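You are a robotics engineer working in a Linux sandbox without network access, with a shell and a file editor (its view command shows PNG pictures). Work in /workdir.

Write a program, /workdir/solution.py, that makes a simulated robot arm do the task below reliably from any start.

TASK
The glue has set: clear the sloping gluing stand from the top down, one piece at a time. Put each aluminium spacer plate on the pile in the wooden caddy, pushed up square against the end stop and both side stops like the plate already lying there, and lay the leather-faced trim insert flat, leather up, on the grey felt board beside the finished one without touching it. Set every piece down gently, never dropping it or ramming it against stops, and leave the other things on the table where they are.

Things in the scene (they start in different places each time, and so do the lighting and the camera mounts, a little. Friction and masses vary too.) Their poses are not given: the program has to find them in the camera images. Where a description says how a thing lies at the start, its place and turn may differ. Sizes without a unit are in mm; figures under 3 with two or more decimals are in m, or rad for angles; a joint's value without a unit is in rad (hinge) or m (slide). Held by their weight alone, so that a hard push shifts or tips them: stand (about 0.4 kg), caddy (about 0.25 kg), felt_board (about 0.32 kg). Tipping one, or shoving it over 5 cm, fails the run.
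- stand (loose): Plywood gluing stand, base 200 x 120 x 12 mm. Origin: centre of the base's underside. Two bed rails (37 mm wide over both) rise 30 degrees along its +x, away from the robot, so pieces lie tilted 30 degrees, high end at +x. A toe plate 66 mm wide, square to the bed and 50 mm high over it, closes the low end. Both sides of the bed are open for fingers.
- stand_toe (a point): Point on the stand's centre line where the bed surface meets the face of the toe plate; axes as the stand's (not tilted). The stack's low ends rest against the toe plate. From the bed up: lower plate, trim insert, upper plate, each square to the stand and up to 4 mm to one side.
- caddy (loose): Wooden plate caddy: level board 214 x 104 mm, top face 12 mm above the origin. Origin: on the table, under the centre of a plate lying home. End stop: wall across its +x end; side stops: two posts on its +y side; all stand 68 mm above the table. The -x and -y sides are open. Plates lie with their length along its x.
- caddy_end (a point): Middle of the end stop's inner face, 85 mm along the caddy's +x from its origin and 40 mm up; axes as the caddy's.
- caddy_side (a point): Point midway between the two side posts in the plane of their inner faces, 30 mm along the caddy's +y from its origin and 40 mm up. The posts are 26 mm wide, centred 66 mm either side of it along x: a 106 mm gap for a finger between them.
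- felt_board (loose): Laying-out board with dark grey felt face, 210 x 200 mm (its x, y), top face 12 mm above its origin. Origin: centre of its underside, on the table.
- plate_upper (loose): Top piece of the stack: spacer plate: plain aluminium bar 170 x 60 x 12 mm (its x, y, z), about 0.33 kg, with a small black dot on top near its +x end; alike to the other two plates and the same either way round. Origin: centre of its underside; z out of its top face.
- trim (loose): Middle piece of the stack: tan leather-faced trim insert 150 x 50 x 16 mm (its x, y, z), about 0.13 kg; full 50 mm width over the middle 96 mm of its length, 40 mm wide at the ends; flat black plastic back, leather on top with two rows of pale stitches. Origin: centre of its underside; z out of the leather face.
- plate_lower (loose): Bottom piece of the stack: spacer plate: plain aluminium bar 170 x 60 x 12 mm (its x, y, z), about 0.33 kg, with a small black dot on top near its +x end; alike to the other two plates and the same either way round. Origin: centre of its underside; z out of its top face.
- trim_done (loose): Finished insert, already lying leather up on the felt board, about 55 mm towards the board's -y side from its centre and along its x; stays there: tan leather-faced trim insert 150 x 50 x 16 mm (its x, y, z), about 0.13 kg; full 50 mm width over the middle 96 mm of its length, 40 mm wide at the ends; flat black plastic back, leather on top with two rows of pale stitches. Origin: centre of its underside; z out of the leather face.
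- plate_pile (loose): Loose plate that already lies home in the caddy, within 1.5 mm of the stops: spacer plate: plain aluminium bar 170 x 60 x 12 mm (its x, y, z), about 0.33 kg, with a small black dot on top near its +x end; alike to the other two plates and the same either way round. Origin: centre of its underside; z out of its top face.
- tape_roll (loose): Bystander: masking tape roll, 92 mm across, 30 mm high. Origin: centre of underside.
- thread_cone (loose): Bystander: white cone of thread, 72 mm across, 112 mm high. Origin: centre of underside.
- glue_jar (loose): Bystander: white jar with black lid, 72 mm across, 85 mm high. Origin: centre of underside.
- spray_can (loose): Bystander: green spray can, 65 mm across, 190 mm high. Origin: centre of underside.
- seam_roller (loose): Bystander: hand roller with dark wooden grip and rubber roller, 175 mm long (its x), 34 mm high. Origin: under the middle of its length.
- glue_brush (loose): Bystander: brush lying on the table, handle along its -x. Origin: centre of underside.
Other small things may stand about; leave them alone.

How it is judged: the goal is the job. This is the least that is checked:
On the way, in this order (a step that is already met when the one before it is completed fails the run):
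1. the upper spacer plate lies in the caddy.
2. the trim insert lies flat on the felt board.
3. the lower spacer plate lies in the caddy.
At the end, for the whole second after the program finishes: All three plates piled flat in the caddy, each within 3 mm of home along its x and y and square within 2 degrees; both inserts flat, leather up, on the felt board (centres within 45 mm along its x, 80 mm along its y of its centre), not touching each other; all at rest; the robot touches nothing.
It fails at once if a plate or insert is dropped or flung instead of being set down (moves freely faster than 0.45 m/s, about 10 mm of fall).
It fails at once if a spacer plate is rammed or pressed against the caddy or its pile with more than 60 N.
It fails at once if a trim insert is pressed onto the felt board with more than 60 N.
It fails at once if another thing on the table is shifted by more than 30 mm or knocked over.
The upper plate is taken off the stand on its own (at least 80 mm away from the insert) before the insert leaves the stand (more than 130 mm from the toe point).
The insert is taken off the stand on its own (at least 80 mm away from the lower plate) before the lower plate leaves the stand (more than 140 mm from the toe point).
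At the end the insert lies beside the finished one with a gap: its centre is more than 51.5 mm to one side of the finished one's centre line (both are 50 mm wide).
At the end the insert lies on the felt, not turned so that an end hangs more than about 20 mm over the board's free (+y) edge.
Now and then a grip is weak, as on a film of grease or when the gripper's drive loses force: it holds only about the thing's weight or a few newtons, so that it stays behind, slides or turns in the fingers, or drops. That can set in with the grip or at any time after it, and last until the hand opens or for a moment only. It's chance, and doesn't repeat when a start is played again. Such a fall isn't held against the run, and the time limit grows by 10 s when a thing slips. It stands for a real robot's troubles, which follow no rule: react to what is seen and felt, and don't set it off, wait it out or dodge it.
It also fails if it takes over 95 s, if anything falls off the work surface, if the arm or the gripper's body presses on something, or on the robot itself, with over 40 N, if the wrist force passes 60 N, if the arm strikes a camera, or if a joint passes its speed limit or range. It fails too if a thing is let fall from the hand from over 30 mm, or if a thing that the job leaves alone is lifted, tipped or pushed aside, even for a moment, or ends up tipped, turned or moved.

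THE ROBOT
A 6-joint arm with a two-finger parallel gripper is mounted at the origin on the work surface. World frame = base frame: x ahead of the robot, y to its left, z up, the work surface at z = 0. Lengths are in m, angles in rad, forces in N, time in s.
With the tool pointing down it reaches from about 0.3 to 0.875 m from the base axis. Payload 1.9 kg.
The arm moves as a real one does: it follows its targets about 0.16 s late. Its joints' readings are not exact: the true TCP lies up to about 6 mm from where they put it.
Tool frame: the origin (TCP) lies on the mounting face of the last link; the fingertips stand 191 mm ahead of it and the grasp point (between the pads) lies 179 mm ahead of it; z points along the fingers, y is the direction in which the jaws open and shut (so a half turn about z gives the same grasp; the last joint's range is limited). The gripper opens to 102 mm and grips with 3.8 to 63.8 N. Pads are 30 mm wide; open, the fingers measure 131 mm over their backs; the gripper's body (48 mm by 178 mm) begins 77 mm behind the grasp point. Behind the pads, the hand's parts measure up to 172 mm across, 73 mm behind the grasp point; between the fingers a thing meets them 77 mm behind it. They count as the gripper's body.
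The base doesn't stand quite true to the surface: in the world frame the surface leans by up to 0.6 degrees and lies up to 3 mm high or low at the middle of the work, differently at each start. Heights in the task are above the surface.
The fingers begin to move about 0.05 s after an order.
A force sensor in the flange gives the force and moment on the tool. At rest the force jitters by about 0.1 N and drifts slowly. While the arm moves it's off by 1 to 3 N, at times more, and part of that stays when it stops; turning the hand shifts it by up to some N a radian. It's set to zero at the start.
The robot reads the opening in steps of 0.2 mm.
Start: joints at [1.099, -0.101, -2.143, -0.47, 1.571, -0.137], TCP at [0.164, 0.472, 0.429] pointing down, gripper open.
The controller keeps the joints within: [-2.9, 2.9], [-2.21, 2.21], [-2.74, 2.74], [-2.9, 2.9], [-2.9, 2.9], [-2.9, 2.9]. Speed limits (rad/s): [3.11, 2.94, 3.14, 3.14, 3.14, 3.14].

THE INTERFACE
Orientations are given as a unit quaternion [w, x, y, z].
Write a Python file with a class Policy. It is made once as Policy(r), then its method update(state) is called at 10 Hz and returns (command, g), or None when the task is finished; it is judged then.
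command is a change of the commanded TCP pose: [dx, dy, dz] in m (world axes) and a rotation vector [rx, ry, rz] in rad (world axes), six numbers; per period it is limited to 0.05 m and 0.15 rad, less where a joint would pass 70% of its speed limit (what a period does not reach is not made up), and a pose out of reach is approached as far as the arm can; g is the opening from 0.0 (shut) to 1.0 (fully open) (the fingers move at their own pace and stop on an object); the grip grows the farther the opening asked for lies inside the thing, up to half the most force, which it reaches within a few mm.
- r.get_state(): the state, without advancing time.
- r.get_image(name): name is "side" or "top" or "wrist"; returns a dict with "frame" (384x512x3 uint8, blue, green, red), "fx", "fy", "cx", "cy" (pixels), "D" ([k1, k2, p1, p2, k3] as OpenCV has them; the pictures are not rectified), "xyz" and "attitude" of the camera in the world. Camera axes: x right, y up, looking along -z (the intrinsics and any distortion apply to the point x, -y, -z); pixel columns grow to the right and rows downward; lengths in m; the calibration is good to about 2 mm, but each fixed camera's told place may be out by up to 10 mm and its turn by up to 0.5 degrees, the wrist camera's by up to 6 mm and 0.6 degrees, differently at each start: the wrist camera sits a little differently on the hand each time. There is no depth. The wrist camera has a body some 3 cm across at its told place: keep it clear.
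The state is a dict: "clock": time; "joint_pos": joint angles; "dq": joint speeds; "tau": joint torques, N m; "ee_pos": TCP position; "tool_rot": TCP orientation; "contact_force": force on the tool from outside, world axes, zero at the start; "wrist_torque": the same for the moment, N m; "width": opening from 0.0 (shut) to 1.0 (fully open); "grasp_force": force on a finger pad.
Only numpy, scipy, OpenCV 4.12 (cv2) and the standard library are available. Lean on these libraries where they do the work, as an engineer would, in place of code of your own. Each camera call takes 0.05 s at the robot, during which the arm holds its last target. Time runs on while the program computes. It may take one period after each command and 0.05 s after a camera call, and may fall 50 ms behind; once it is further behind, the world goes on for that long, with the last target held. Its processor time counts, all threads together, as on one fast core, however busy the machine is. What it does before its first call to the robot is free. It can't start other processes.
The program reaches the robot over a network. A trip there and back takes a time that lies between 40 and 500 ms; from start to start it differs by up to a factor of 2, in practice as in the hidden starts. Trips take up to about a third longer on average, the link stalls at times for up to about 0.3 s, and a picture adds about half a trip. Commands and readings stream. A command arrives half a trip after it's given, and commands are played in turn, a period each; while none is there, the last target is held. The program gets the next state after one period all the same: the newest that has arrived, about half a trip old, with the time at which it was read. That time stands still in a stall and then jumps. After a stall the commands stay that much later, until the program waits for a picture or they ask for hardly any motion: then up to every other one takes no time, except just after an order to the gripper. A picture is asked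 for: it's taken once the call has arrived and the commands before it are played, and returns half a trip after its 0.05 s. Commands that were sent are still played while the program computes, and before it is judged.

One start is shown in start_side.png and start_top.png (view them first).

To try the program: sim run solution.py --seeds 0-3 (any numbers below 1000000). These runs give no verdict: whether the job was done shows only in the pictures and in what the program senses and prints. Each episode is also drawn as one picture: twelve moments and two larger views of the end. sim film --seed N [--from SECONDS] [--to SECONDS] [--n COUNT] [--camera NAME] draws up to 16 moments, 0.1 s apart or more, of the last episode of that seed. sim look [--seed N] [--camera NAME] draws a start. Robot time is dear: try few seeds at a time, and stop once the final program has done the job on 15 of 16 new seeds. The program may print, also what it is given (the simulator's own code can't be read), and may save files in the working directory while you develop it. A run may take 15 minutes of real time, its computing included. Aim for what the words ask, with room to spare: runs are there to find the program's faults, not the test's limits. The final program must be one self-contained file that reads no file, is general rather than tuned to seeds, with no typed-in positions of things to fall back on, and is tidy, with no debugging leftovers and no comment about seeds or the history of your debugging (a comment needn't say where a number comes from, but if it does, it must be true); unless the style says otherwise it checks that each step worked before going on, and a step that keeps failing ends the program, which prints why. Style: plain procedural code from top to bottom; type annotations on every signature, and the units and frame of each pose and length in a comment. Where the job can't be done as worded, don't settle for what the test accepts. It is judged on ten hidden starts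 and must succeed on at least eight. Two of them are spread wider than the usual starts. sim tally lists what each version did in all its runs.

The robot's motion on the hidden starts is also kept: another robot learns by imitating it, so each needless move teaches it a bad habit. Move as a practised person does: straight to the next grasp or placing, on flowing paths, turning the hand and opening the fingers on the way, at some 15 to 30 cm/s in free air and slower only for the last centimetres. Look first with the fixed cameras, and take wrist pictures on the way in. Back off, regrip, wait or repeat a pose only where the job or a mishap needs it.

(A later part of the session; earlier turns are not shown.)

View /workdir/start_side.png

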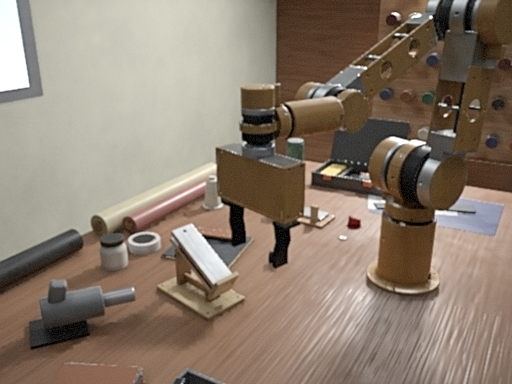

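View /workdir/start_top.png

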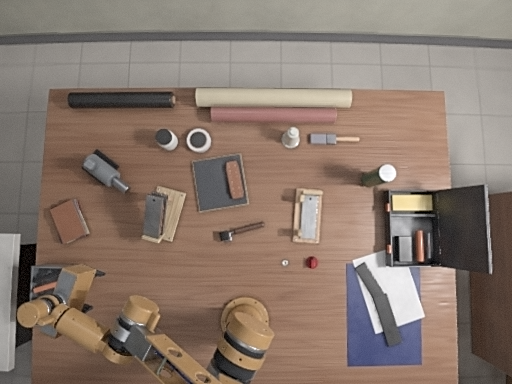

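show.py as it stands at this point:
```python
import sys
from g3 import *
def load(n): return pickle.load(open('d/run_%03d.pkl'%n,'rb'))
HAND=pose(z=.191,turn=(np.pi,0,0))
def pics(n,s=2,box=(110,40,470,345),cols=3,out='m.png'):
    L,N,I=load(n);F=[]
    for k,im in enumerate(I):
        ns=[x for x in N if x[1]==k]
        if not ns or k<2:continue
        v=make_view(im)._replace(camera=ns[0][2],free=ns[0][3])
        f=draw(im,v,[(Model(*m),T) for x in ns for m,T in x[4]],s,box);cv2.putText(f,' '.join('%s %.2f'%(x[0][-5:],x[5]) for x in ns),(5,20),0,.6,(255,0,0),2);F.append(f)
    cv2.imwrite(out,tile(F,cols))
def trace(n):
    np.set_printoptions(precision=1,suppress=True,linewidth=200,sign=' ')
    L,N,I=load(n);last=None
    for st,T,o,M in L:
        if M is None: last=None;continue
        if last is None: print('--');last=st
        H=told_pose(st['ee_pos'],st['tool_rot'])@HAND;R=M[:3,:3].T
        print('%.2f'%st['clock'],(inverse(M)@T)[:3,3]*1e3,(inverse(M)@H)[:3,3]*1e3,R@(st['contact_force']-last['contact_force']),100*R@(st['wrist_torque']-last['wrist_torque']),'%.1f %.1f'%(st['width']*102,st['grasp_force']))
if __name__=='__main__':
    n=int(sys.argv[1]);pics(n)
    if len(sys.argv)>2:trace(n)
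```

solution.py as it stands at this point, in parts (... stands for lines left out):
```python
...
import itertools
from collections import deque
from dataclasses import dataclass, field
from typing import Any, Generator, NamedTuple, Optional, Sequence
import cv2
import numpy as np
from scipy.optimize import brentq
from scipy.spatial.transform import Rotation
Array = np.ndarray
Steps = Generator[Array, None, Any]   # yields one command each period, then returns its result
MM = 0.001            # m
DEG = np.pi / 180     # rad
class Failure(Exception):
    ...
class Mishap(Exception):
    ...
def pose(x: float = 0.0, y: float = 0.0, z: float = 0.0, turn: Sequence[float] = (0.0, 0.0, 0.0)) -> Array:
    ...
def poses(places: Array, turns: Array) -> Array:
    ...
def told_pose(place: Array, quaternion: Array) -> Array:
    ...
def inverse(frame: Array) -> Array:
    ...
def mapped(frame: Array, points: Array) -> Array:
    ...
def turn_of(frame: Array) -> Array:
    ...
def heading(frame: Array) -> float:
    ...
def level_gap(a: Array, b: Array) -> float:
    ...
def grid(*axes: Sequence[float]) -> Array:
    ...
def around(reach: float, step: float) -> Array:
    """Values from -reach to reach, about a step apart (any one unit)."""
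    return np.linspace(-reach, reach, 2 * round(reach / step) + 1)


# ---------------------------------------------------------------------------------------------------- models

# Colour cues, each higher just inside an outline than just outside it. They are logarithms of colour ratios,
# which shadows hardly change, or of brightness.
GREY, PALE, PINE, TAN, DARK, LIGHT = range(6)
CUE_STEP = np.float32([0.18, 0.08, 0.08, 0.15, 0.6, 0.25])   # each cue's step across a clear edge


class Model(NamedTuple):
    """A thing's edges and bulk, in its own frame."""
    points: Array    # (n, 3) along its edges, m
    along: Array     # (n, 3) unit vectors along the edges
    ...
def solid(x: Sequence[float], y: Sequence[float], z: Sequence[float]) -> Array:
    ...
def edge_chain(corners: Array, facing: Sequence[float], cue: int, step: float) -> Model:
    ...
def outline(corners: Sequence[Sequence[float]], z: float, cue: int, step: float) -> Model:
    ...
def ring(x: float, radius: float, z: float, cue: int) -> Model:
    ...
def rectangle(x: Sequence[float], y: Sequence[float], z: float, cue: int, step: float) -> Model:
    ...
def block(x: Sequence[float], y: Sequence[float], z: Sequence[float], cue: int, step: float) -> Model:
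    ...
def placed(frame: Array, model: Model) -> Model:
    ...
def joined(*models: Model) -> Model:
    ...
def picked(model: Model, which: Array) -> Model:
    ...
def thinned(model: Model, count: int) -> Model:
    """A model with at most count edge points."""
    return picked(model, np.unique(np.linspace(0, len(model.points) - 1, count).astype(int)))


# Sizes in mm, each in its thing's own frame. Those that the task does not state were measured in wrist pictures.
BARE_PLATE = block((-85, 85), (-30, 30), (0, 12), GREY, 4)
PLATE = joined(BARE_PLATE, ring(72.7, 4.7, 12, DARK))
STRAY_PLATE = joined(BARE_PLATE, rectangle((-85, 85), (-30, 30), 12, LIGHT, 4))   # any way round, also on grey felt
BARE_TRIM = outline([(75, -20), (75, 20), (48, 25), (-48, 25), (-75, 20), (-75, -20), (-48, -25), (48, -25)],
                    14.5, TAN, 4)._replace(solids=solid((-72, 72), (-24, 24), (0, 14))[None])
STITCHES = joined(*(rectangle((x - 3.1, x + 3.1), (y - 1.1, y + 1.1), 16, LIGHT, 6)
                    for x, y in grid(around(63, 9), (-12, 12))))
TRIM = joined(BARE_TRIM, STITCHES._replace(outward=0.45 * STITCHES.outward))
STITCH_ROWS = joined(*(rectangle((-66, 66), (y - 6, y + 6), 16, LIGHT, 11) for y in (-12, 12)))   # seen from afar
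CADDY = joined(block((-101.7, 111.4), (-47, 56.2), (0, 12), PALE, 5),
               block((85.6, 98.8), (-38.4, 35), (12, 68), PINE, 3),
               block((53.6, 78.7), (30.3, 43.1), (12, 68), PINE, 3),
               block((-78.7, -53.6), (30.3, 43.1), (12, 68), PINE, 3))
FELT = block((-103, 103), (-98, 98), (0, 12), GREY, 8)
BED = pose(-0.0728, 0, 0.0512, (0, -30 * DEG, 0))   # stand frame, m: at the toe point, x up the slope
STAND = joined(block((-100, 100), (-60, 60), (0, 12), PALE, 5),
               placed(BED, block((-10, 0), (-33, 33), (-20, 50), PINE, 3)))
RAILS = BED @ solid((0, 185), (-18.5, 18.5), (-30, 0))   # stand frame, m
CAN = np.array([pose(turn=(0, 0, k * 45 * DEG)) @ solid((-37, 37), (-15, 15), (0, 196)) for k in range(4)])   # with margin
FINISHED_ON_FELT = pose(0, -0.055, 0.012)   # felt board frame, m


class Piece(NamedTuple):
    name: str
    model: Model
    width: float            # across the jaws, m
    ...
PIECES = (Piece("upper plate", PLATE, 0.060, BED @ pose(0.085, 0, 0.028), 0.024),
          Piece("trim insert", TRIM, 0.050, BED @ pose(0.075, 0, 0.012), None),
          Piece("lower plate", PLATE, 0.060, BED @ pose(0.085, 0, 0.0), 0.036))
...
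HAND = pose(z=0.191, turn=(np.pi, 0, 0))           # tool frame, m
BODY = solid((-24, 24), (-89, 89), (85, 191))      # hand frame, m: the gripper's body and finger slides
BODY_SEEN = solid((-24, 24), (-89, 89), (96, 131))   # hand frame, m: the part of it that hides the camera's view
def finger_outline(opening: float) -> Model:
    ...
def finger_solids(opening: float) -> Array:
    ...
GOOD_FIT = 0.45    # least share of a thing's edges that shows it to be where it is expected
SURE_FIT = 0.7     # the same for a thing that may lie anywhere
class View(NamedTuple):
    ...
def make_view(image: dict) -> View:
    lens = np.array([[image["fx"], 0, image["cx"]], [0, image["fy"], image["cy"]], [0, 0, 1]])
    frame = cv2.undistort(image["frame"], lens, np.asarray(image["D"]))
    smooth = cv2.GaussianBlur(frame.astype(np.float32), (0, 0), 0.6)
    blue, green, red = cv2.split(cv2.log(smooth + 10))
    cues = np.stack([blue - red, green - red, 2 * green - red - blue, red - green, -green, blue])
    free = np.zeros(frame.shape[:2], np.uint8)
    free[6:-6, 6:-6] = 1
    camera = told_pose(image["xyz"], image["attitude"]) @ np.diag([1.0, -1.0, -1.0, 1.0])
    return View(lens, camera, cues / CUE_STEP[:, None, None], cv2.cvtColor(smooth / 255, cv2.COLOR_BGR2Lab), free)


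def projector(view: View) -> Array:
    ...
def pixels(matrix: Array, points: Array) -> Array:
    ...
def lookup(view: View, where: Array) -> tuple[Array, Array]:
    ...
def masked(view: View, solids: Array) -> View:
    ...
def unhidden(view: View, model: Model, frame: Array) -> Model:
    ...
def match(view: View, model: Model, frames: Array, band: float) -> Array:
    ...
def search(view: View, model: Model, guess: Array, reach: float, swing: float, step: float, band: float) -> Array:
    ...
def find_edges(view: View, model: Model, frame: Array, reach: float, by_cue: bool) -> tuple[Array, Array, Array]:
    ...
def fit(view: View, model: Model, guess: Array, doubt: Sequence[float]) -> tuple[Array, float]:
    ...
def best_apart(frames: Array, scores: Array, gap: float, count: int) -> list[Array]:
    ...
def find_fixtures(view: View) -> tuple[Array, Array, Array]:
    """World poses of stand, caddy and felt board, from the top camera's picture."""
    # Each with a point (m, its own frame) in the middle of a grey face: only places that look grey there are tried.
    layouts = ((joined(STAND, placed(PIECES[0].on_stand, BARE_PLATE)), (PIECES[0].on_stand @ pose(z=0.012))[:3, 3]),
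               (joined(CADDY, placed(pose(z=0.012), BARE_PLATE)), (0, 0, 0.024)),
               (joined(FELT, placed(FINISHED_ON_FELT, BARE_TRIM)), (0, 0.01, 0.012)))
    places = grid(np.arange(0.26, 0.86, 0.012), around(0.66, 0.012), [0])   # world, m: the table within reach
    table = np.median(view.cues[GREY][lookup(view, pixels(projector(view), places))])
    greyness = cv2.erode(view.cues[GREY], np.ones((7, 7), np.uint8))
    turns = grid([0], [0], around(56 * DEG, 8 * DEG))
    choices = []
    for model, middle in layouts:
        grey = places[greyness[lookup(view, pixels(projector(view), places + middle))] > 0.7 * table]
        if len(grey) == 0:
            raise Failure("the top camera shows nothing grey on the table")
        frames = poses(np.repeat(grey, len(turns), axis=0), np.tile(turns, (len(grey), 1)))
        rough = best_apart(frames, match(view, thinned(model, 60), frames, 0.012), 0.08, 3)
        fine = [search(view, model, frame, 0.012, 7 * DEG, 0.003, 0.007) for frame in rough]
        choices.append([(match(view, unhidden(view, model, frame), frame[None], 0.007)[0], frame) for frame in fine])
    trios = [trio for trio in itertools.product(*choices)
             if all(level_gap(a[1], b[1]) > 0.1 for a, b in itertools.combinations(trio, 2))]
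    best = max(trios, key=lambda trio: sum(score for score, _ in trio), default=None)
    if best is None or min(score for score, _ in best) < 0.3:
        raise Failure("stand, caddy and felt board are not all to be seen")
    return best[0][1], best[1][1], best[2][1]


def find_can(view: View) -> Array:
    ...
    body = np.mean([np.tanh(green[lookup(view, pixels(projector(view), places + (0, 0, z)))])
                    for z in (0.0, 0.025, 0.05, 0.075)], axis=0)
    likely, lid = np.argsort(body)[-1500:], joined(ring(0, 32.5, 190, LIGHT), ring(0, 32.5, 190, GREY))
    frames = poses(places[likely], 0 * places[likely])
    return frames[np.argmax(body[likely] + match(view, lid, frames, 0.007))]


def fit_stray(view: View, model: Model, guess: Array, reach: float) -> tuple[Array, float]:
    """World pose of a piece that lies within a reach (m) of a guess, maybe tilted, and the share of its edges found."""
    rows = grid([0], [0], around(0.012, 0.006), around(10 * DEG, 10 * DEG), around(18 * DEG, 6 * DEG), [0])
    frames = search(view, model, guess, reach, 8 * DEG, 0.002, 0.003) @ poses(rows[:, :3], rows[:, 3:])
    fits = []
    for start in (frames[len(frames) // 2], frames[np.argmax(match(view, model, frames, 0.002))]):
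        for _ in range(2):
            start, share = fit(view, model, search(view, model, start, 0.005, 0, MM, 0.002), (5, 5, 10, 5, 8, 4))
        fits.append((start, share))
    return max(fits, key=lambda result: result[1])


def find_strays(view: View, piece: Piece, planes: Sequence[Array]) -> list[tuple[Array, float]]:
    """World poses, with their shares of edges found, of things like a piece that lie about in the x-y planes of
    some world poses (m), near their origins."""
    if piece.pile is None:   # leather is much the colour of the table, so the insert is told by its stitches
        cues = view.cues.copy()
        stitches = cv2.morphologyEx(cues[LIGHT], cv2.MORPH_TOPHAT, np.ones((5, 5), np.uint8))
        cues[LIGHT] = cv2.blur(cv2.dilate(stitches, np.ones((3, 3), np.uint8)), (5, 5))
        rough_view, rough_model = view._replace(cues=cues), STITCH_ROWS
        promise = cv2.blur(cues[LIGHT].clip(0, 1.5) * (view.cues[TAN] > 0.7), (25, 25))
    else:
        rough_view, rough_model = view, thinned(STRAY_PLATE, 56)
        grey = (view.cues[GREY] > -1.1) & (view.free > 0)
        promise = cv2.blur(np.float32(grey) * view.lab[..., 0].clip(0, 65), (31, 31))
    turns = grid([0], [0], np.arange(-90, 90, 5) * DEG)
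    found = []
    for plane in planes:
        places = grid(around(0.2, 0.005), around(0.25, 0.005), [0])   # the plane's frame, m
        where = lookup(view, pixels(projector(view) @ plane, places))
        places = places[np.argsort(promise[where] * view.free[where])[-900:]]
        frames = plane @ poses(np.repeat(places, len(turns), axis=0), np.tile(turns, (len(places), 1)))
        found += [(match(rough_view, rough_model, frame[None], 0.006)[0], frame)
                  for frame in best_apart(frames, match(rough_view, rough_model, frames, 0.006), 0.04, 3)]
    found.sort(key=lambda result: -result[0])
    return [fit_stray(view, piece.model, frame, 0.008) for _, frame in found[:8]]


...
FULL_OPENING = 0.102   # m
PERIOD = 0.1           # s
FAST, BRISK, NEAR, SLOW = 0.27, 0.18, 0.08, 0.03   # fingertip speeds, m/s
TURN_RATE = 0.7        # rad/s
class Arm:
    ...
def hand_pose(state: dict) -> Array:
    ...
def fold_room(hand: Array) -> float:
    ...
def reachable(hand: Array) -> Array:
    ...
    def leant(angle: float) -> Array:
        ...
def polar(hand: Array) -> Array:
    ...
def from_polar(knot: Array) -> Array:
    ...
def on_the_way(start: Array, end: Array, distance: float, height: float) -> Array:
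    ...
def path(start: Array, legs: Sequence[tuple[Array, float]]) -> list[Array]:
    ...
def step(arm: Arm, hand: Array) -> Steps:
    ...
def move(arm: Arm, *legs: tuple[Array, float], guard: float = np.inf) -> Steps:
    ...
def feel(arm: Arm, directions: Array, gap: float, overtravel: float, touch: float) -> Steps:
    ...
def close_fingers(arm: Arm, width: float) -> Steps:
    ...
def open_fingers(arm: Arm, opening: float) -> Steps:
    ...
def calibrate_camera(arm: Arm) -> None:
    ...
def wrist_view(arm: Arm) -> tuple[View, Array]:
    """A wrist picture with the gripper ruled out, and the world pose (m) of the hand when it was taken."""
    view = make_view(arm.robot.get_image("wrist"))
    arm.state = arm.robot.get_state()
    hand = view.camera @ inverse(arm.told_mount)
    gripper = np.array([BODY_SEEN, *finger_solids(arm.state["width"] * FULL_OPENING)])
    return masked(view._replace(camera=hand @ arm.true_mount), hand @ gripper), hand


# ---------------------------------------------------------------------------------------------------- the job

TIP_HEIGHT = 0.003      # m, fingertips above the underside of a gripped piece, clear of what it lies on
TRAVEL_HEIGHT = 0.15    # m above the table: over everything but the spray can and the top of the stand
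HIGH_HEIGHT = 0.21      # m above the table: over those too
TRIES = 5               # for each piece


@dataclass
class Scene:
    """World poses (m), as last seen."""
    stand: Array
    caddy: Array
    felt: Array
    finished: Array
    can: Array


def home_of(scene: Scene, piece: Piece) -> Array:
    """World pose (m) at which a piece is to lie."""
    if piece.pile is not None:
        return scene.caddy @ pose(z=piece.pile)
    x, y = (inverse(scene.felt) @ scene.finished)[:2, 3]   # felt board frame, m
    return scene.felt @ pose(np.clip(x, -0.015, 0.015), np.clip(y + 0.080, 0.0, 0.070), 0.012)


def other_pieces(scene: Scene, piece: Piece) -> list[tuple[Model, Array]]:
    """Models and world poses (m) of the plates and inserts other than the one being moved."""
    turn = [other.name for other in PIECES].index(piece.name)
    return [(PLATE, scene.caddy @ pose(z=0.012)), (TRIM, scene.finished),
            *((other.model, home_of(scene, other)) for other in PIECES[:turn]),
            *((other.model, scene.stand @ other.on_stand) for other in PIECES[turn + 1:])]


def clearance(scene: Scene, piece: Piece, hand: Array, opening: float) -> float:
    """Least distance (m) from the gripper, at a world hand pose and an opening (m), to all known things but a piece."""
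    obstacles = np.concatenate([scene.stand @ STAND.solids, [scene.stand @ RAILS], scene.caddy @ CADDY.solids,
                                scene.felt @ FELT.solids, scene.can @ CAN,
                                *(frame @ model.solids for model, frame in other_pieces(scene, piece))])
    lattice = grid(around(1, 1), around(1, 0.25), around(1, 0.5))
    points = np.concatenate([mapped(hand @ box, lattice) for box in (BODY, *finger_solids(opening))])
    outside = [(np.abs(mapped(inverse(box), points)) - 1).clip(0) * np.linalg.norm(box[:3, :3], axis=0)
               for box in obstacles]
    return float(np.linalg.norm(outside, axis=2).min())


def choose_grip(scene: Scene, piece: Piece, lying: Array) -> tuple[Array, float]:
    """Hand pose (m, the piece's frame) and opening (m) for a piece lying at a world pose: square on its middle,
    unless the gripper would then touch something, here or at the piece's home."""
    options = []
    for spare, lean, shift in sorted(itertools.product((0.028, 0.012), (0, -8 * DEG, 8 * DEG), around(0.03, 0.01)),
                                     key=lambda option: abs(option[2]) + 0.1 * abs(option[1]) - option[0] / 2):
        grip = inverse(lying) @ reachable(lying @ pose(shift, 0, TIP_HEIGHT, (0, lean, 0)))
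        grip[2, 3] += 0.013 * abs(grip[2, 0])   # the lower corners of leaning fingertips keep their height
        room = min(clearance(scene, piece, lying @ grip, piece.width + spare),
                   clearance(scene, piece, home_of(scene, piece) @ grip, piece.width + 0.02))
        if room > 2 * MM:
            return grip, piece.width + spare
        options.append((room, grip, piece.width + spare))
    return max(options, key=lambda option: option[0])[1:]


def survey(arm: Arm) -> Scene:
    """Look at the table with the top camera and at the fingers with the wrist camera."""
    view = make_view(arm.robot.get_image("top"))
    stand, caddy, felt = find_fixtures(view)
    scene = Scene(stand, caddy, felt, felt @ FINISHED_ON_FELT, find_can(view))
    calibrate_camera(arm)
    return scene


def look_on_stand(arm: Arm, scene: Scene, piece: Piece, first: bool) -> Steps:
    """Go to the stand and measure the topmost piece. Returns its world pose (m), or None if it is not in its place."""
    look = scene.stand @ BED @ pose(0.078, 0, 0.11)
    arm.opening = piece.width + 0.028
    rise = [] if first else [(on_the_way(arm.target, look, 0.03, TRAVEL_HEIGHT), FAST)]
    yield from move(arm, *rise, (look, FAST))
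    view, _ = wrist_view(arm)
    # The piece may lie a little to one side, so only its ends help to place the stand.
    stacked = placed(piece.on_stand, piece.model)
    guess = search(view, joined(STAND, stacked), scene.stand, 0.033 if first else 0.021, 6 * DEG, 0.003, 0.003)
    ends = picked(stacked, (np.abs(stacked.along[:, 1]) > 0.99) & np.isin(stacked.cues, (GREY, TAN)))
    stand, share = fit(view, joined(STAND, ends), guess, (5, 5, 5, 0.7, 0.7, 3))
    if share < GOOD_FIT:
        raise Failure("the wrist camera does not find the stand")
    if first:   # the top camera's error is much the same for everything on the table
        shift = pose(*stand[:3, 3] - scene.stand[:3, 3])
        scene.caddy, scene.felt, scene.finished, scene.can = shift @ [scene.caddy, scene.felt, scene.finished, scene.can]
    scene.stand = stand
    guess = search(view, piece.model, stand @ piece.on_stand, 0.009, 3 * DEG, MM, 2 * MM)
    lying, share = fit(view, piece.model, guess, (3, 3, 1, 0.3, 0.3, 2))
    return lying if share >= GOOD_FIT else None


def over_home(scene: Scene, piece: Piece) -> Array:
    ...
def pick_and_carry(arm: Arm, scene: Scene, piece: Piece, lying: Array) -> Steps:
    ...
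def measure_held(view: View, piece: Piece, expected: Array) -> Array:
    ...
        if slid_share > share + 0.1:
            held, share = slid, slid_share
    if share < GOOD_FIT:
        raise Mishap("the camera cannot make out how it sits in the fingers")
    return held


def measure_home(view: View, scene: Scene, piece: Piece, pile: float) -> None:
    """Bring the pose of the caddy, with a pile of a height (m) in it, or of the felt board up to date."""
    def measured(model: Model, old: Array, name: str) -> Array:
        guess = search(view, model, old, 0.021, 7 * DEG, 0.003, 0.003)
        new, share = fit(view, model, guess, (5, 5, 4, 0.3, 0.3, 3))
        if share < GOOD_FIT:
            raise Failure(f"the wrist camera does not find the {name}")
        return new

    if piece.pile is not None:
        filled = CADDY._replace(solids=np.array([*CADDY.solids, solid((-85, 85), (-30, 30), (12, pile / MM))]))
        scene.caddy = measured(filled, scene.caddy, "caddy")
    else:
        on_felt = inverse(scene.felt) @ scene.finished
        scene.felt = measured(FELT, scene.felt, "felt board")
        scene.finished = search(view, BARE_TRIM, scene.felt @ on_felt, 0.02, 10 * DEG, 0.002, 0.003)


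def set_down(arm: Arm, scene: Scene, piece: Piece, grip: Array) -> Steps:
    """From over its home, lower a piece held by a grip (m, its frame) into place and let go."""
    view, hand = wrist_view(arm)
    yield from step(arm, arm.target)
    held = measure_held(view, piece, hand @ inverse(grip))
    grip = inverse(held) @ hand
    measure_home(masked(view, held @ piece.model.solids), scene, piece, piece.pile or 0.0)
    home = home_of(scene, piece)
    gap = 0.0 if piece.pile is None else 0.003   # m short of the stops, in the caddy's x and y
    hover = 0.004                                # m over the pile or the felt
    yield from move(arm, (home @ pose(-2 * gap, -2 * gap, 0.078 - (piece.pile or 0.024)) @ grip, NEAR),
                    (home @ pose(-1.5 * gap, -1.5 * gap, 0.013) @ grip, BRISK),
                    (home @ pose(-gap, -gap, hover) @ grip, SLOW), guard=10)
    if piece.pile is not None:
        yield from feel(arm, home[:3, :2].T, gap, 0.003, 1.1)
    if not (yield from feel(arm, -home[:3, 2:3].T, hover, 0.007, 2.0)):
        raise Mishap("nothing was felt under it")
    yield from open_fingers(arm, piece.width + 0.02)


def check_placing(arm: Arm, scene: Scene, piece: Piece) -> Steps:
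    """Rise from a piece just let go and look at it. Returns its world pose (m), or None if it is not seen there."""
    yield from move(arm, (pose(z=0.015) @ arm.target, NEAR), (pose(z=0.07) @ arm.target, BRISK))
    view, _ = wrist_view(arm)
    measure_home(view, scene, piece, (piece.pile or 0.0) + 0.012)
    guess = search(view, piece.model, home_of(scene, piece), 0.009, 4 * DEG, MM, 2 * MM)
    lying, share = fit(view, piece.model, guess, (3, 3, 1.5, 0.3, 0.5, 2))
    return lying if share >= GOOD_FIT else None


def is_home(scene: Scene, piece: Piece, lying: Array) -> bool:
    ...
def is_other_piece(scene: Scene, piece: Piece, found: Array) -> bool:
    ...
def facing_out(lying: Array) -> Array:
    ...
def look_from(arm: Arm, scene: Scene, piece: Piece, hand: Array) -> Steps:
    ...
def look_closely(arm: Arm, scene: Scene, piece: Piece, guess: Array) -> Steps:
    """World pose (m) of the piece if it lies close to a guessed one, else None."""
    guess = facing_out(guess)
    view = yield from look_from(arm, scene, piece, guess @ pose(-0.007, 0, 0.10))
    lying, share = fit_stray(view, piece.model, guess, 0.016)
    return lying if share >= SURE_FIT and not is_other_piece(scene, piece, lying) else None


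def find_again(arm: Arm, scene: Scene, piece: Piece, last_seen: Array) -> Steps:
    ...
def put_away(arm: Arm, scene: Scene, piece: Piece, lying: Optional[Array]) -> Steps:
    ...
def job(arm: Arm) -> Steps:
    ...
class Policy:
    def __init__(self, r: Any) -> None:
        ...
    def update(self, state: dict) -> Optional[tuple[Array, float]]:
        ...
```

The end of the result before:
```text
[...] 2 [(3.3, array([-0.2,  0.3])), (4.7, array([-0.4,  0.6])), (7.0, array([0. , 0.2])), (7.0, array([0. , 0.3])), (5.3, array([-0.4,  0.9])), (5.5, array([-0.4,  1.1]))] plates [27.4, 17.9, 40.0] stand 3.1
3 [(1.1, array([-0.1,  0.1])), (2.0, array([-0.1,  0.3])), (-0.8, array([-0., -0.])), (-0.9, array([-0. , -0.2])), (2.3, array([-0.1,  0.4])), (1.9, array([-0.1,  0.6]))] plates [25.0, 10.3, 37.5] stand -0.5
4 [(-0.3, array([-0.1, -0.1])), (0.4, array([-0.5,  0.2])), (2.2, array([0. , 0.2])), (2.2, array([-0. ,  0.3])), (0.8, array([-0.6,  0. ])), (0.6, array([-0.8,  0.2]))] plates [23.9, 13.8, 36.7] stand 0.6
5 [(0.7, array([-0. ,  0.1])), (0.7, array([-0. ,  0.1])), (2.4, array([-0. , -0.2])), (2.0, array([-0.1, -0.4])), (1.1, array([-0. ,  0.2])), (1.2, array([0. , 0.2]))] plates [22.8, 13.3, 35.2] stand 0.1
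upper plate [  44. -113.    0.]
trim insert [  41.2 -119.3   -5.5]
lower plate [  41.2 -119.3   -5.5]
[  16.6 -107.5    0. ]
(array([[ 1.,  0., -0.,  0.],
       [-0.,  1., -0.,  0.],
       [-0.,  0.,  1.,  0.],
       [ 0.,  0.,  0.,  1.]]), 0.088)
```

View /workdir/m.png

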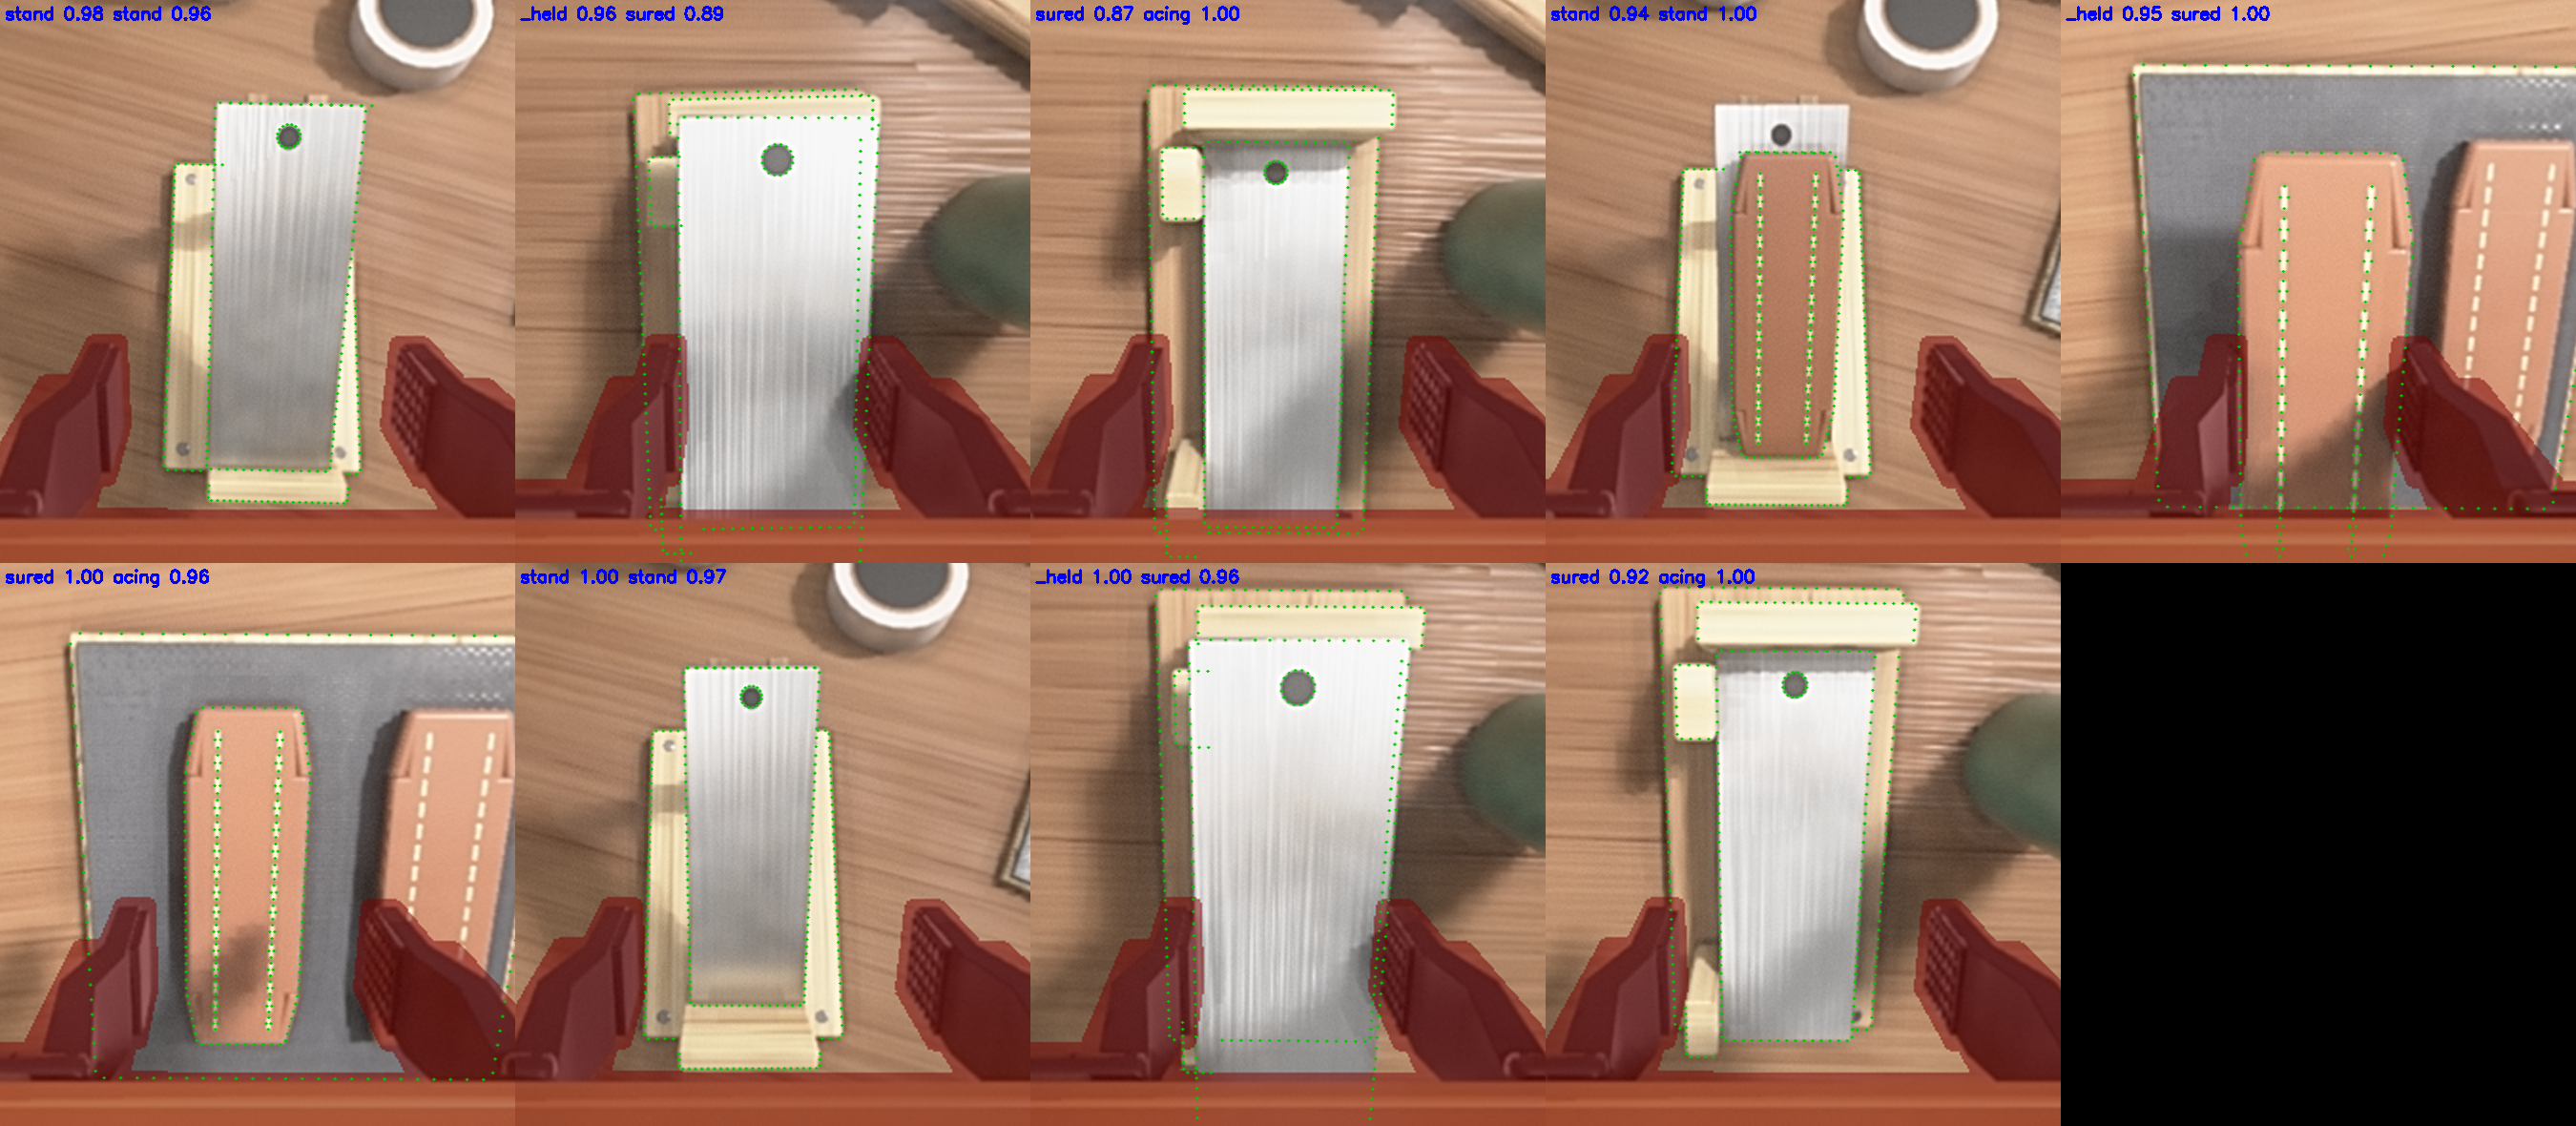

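```bash
cd /workdir; cat > ed.py <<'E'
s=open('solution.py').read()
def rep(a,b):
    global s
    assert s.count(a)==1,(s.count(a),a)
    s=s.replace(a,b)
def cut(a,b,new):
    global s
    i=s.index(a);j=s.index(b,i);s=s[:i]+new+s[j:]
def save(): open('solution.py','w').write(s)
E
python3 - <<'E'
from ed import *
rep("GREY, PALE, PINE, TAN, DARK, LIGHT = range(6)","GREY, PALE, PINE, TAN, DARK, LIGHT, METAL = range(7)")
rep("0.6, 0.25])","0.6, 0.25, 18])")
rep("# which shadows hardly change, or of brightness.","# which shadows hardly change, or of brightness. METAL is the lightness of what is grey: it sets a plate off from felt too.")
rep("""    cues = np.stack([blue - red, green - red, 2 * green - red - blue, red - green, -green, blue])
""","""    lab = cv2.cvtColor(smooth / 255, cv2.COLOR_BGR2Lab)
    metal = ((0.28 + blue - red) / 0.16).clip(0, 1) * lab[..., 0]
    cues = np.stack([blue - red, green - red, 2 * green - red - blue, red - green, -green, blue, metal])
""")
rep("cv2.cvtColor(smooth / 255, cv2.COLOR_BGR2Lab), free)","lab, free)")
cut("STRAY_PLATE =","BARE_TRIM","STRAY_PLATE = block((-85, 85), (-30, 30), (0, 12), METAL, 4)   # any way round, on any ground\n")
cut("CAN = np","FINISHED_ON","CAN_RADIUS, CAN_HEIGHT = 0.0365, 0.196   # m, with a margin\n")
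cut("def fit_stray(","def find_strays",'''def fit_stray(view: View, piece: Piece, guess: Array, reach: float) -> tuple[Array, float]:
    """World pose of a piece that lies within a reach (m) of a guess, maybe tilted, and how sure (up to 1) that is."""
    model, telltale = (TRIM, STITCHES) if piece.pile is None else (STRAY_PLATE, STRAY_PLATE)

    def judged(frame: Array, doubt: Sequence[float]) -> tuple[Array, float]:
        frame, share = fit(view, model, search(view, model, frame, 0.01, 0, MM, 0.002), doubt)
        band = 0.0015 if piece.pile is None else 0.004   # m
        return frame, min(share, float(match(view, telltale, frame[None], band)[0]) + 0.2)

    flat = search(view, model, guess, reach, 8 * DEG, 0.002, 0.003)
    best = judged(flat, (3, 3, 2, 0.5, 0.5, 3))
    if best[1] < 0.9:
        rows = grid(around(0.004, 0.004), around(0.002, 0.002), around(0.016, 0.008),
                    around(12 * DEG, 12 * DEG), around(24 * DEG, 6 * DEG), around(2 * DEG, 2 * DEG))
        frames = flat @ poses(rows[:, :3], rows[:, 3:])
        tilted = frames[np.argmax(match(view, thinned(model, 100), frames, 0.002))]
        for start in (flat, tilted):
            loose = judged(judged(start, (5, 5, 8, 4, 6, 4))[0], (5, 5, 8, 4, 6, 4))
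            if loose[1] > best[1] + 0.03:
                best = loose
    return best


''')
rep('''"""World poses, with their shares of edges found, of things like a piece that lie about in the x-y planes of
    some world poses (m), near their origins."""''','''"""World poses of things like a piece that lie about in the x-y planes of some world poses (m), near their
    origins, each with how sure (up to 1) it is, the surest first."""''')
cut("        grey = (view.cues[GREY] > -1.1)","    turns = grid([0], [0], np.arange(-90","        promise = cv2.blur(view.cues[METAL].clip(0, 3.6) * view.free, (31, 31))\n")
rep("    return [fit_stray(view, piece.model, frame, 0.008) for _, frame in found[:8]]\n",'''    fits = sorted((fit_stray(view, piece, frame, 0.008) for _, frame in found[:8]), key=lambda result: -result[1])
    # Fits that fall on the same place in the picture are of one thing: the surest stands for it.
    centres = pixels(projector(view), np.array([frame[:3, 3] for frame, _ in fits]))
    return [fits[k] for k in range(len(fits)) if (np.linalg.norm(centres[:k] - centres[k], axis=1) > 14).all()]
''')
rep("fit_stray(view, piece.model, guess, 0.016)","fit_stray(view, piece, guess, 0.016)")
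rep("    can: Array\n","    can: Array                 # where the top camera saw it, moved along with the fixture nearest to it\n    caddy_clear: bool = False  # whether the caddy has been measured with no plate held in front of it\n")
rep("def home_of(",'''def update_fixture(scene: Scene, name: str, frame: Array) -> None:
    """Take a new world pose (m) for "stand", "caddy" or "felt", and move along what was placed by it."""
    change = frame @ inverse(getattr(scene, name))
    if name == min(("stand", "caddy", "felt"), key=lambda other: level_gap(getattr(scene, other), scene.can)):
        scene.can = change @ scene.can
    if name == "felt":
        scene.finished = change @ scene.finished
    setattr(scene, name, frame)


def home_of(''')
cut("        shift = pose(*stand[:3, 3]","    guess = search(view, piece.model, stand @",'''        shift = pose(*stand[:3, 3] - scene.stand[:3, 3])
        update_fixture(scene, "caddy", shift @ scene.caddy)
        update_fixture(scene, "felt", shift @ scene.felt)
    update_fixture(scene, "stand", stand)
''')
cut("def clearance(","def survey",'''def clearance(scene: Scene, piece: Piece, hand: Array, opening: float) -> float:
    """Least distance (m; below zero for an overlap) from the gripper, at a world hand pose and an opening (m),
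    to all known things but the piece being moved."""
    lattice = grid(around(1, 1), around(1, 0.25), around(1, 0.5))
    points = np.concatenate([mapped(hand @ box, lattice) for box in (BODY, *finger_solids(opening))])   # world, m
    boxes = np.concatenate([scene.stand @ STAND.solids, [scene.stand @ RAILS], scene.caddy @ CADDY.solids,
                            scene.felt @ FELT.solids,
                            *(frame @ model.solids for model, frame in other_pieces(scene, piece))])
    beyond = np.array([(np.abs(mapped(inverse(box), points)) - 1) * np.linalg.norm(box[:3, :3], axis=0) for box in boxes])
    from_can = np.maximum(np.linalg.norm(points[:, :2] - scene.can[:2, 3], axis=1) - CAN_RADIUS, points[:, 2] - CAN_HEIGHT)
    return float(min(beyond.max(axis=2).min(), from_can.min()))


def choose_grip(scene: Scene, piece: Piece, lying: Array) -> tuple[Array, float]:
    """Hand pose (m, the piece's frame) and opening (m) for a piece lying at a world pose: square on its middle,
    unless the gripper would then touch something, here or at the piece's home."""
    arriving = home_of(scene, piece) @ pose(-0.003, -0.004)
    choices = grid((0.028, 0.012), around(18 * DEG, 6 * DEG), around(0.03, 0.01))   # spare opening m, lean rad, shift m
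    options = []
    for spare, lean, shift in choices[np.argsort(np.abs(choices) @ (-2, 0.1, 1))]:
        grip = inverse(lying) @ reachable(lying @ pose(shift, 0, TIP_HEIGHT, (0, lean, 0)))
        grip[2, 3] += 0.012 * abs(grip[2, 0])   # the lower corners of leaning fingertips keep their height
        room = min(clearance(scene, piece, lying @ grip, piece.width + spare),
                   clearance(scene, piece, arriving @ grip, piece.width + 0.02))
        if room > 1.5 * MM:
            return grip, piece.width + spare
        options.append((room, grip, piece.width + spare))
    return max(options, key=lambda option: option[0])[1:]


''')
cut("def measure_home(","def set_down",'''def measure_home(view: View, scene: Scene, piece: Piece, holding: bool) -> None:
    """Bring the pose of the caddy or the felt board up to date, with the piece held over it or laid on it."""
    name, model, height_doubt = "felt", FELT, 3.0   # mm
    if piece.pile is not None:
        pile = solid((-85, 85), (-30, 30), (12, piece.pile / MM + (0 if holding else 12)))
        name, model = "caddy", CADDY._replace(solids=np.array([*CADDY.solids, pile]))
        if holding and scene.caddy_clear:   # a held plate hides too much of the caddy to better its height
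            height_doubt = 0.1
        scene.caddy_clear |= not holding
    guess = search(view, model, getattr(scene, name), 0.024, 7 * DEG, 0.003, 0.003)
    frame, share = fit(view, model, guess, (5, 5, height_doubt, 0.3, 0.3, 3))
    if share < GOOD_FIT:
        raise Failure(f"the wrist camera does not find the {name}")
    update_fixture(scene, name, frame)
    if piece.pile is None:
        scene.finished = search(view, BARE_TRIM, scene.finished, 0.02, 10 * DEG, 0.002, 0.003)


''')
rep("scene, piece, piece.pile or 0.0)","scene, piece, holding=True)")
rep("measure_home(view, scene, piece, (piece.pile or 0.0) + 0.012)","measure_home(view, scene, piece, holding=False)")
rep("    hover = 0.004                                # m over the pile or the felt\n","    hover = 0.004 if piece.pile is None or scene.caddy_clear else 0.006   # m over the pile or the felt\n")
rep("-1.5 * gap, 0.013)","-1.5 * gap, hover + 0.009)")
rep("hover, 0.007, 2.0)","hover, 0.008, 2.0)")
save()
E
cat > s1.py <<'E'
from show import *
import time
np.set_printoptions(precision=1)
def scene_of(n):
    sc=pickle.load(open('d/run_%03d.pkl.sc'%n,'rb'))[0][0][0];return Scene(**sc)
if __name__=='__main__':
  L,N,I=load(8);sc=scene_of(8);F=[];P=PIECES[0]
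  for k in (3,4,5,7,8,9):
    x=[x for x in N if x[1]==k][0];v=make_view(I[k])._replace(camera=x[2],free=x[3]);t=time.time()
    if k==3:R=[fit_stray(v,P,sc.stand@P.on_stand,.016)]
    elif k==5:R=[fit_stray(v,P,home_of(sc,P),.016)]
    else:
        c=pose(*(v.camera@pose(0,0,.35))[:2,3],0);R=find_strays(v,P,[c@pose(z=z) for z in (.004,.03,.06)]+[sc.stand@P.on_stand])
    print(k,round(time.time()-t,2),[(round(q,2),T[:3,3]*1e3,is_other_piece(sc,P,T)) for T,q in R if q>.3])
    F.append(draw(I[k],v,[(STRAY_PLATE,T) for T,q in R if q>.5],1))
  for k in (9,):
    x=[x for x in N if x[1]==k][0];v=make_view(I[k])._replace(camera=x[2],free=x[3]);P=PIECES[1];c=pose(*(v.camera@pose(0,0,.35))[:2,3],0)@pose(0,.1)
    R=find_strays(v,P,[c@pose(z=z) for z in (.004,.03,.06)]);print([(round(q,2),T[:3,3]*1e3) for T,q in R]);F[-1]=draw(I[k],v,[(TRIM,T) for T,q in R if q>.5],1)
  cv2.imwrite('m.png',tile(F,3));print((sc.stand@PIECES[0].on_stand)[:3,3]*1e3)
  im=dict(D['top']);im['frame']=cv2.imread('looks/top_14.png');v=make_view(im);s,c,f=find_fixtures(v);can=find_can(v)
  t=time.time();g,o=choose_grip(Scene(s,c,f,f@FINISHED_ON_FELT,can),PIECES[0],s@PIECES[0].on_stand);print(g[:3,3]*1e3,turn_of(g)/DEG,o,time.time()-t)
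E
python3 s1.py
```

View /workdir/m.png

```text
3 0.06 [(0.99, array([ 449.8, -338.9,  118.4]), False)]
4 1.64 [(1.0, array([521.5, -65.4,   6.9]), True), (1.0, array([ 451.3, -338.1,  118.3]), False), (0.82, array([ 373.5, -578.7,   88.1]), False), (0.8, array([ 434.3, -561.1,  109.2]), False)]
5 0.05 [(0.93, array([520.7, -68.4,  21.2]), False)]
7 1.64 [(1.0, array([521.5, -68.9,   7.9]), True)]
8 1.76 [(0.97, array([516.3, -69.8,  12.6]), True), (0.45, array([ 689.9, -205.4,  -14. ]), False)]
9 1.85 [(0.96, array([526.1, -53.1,  44.8]), False), (0.4, array([552.2, -46.5,  61.6]), False)]
[(0.92, array([403.1, 300.3,   6.8])), (0.75, array([377.5, 299.3,  11.2])), (0.68, array([439.4, 299. ,   4.9])), (0.3, array([515.9, 352.8,  30. ])), (0.0, array([529. , 331.9,  59.9]))]
[ 449.5 -341.2  118.6]
[-20.   -0.    6.7] [ -0. -18.  -0.] 0.088 0.1221163272857666
```

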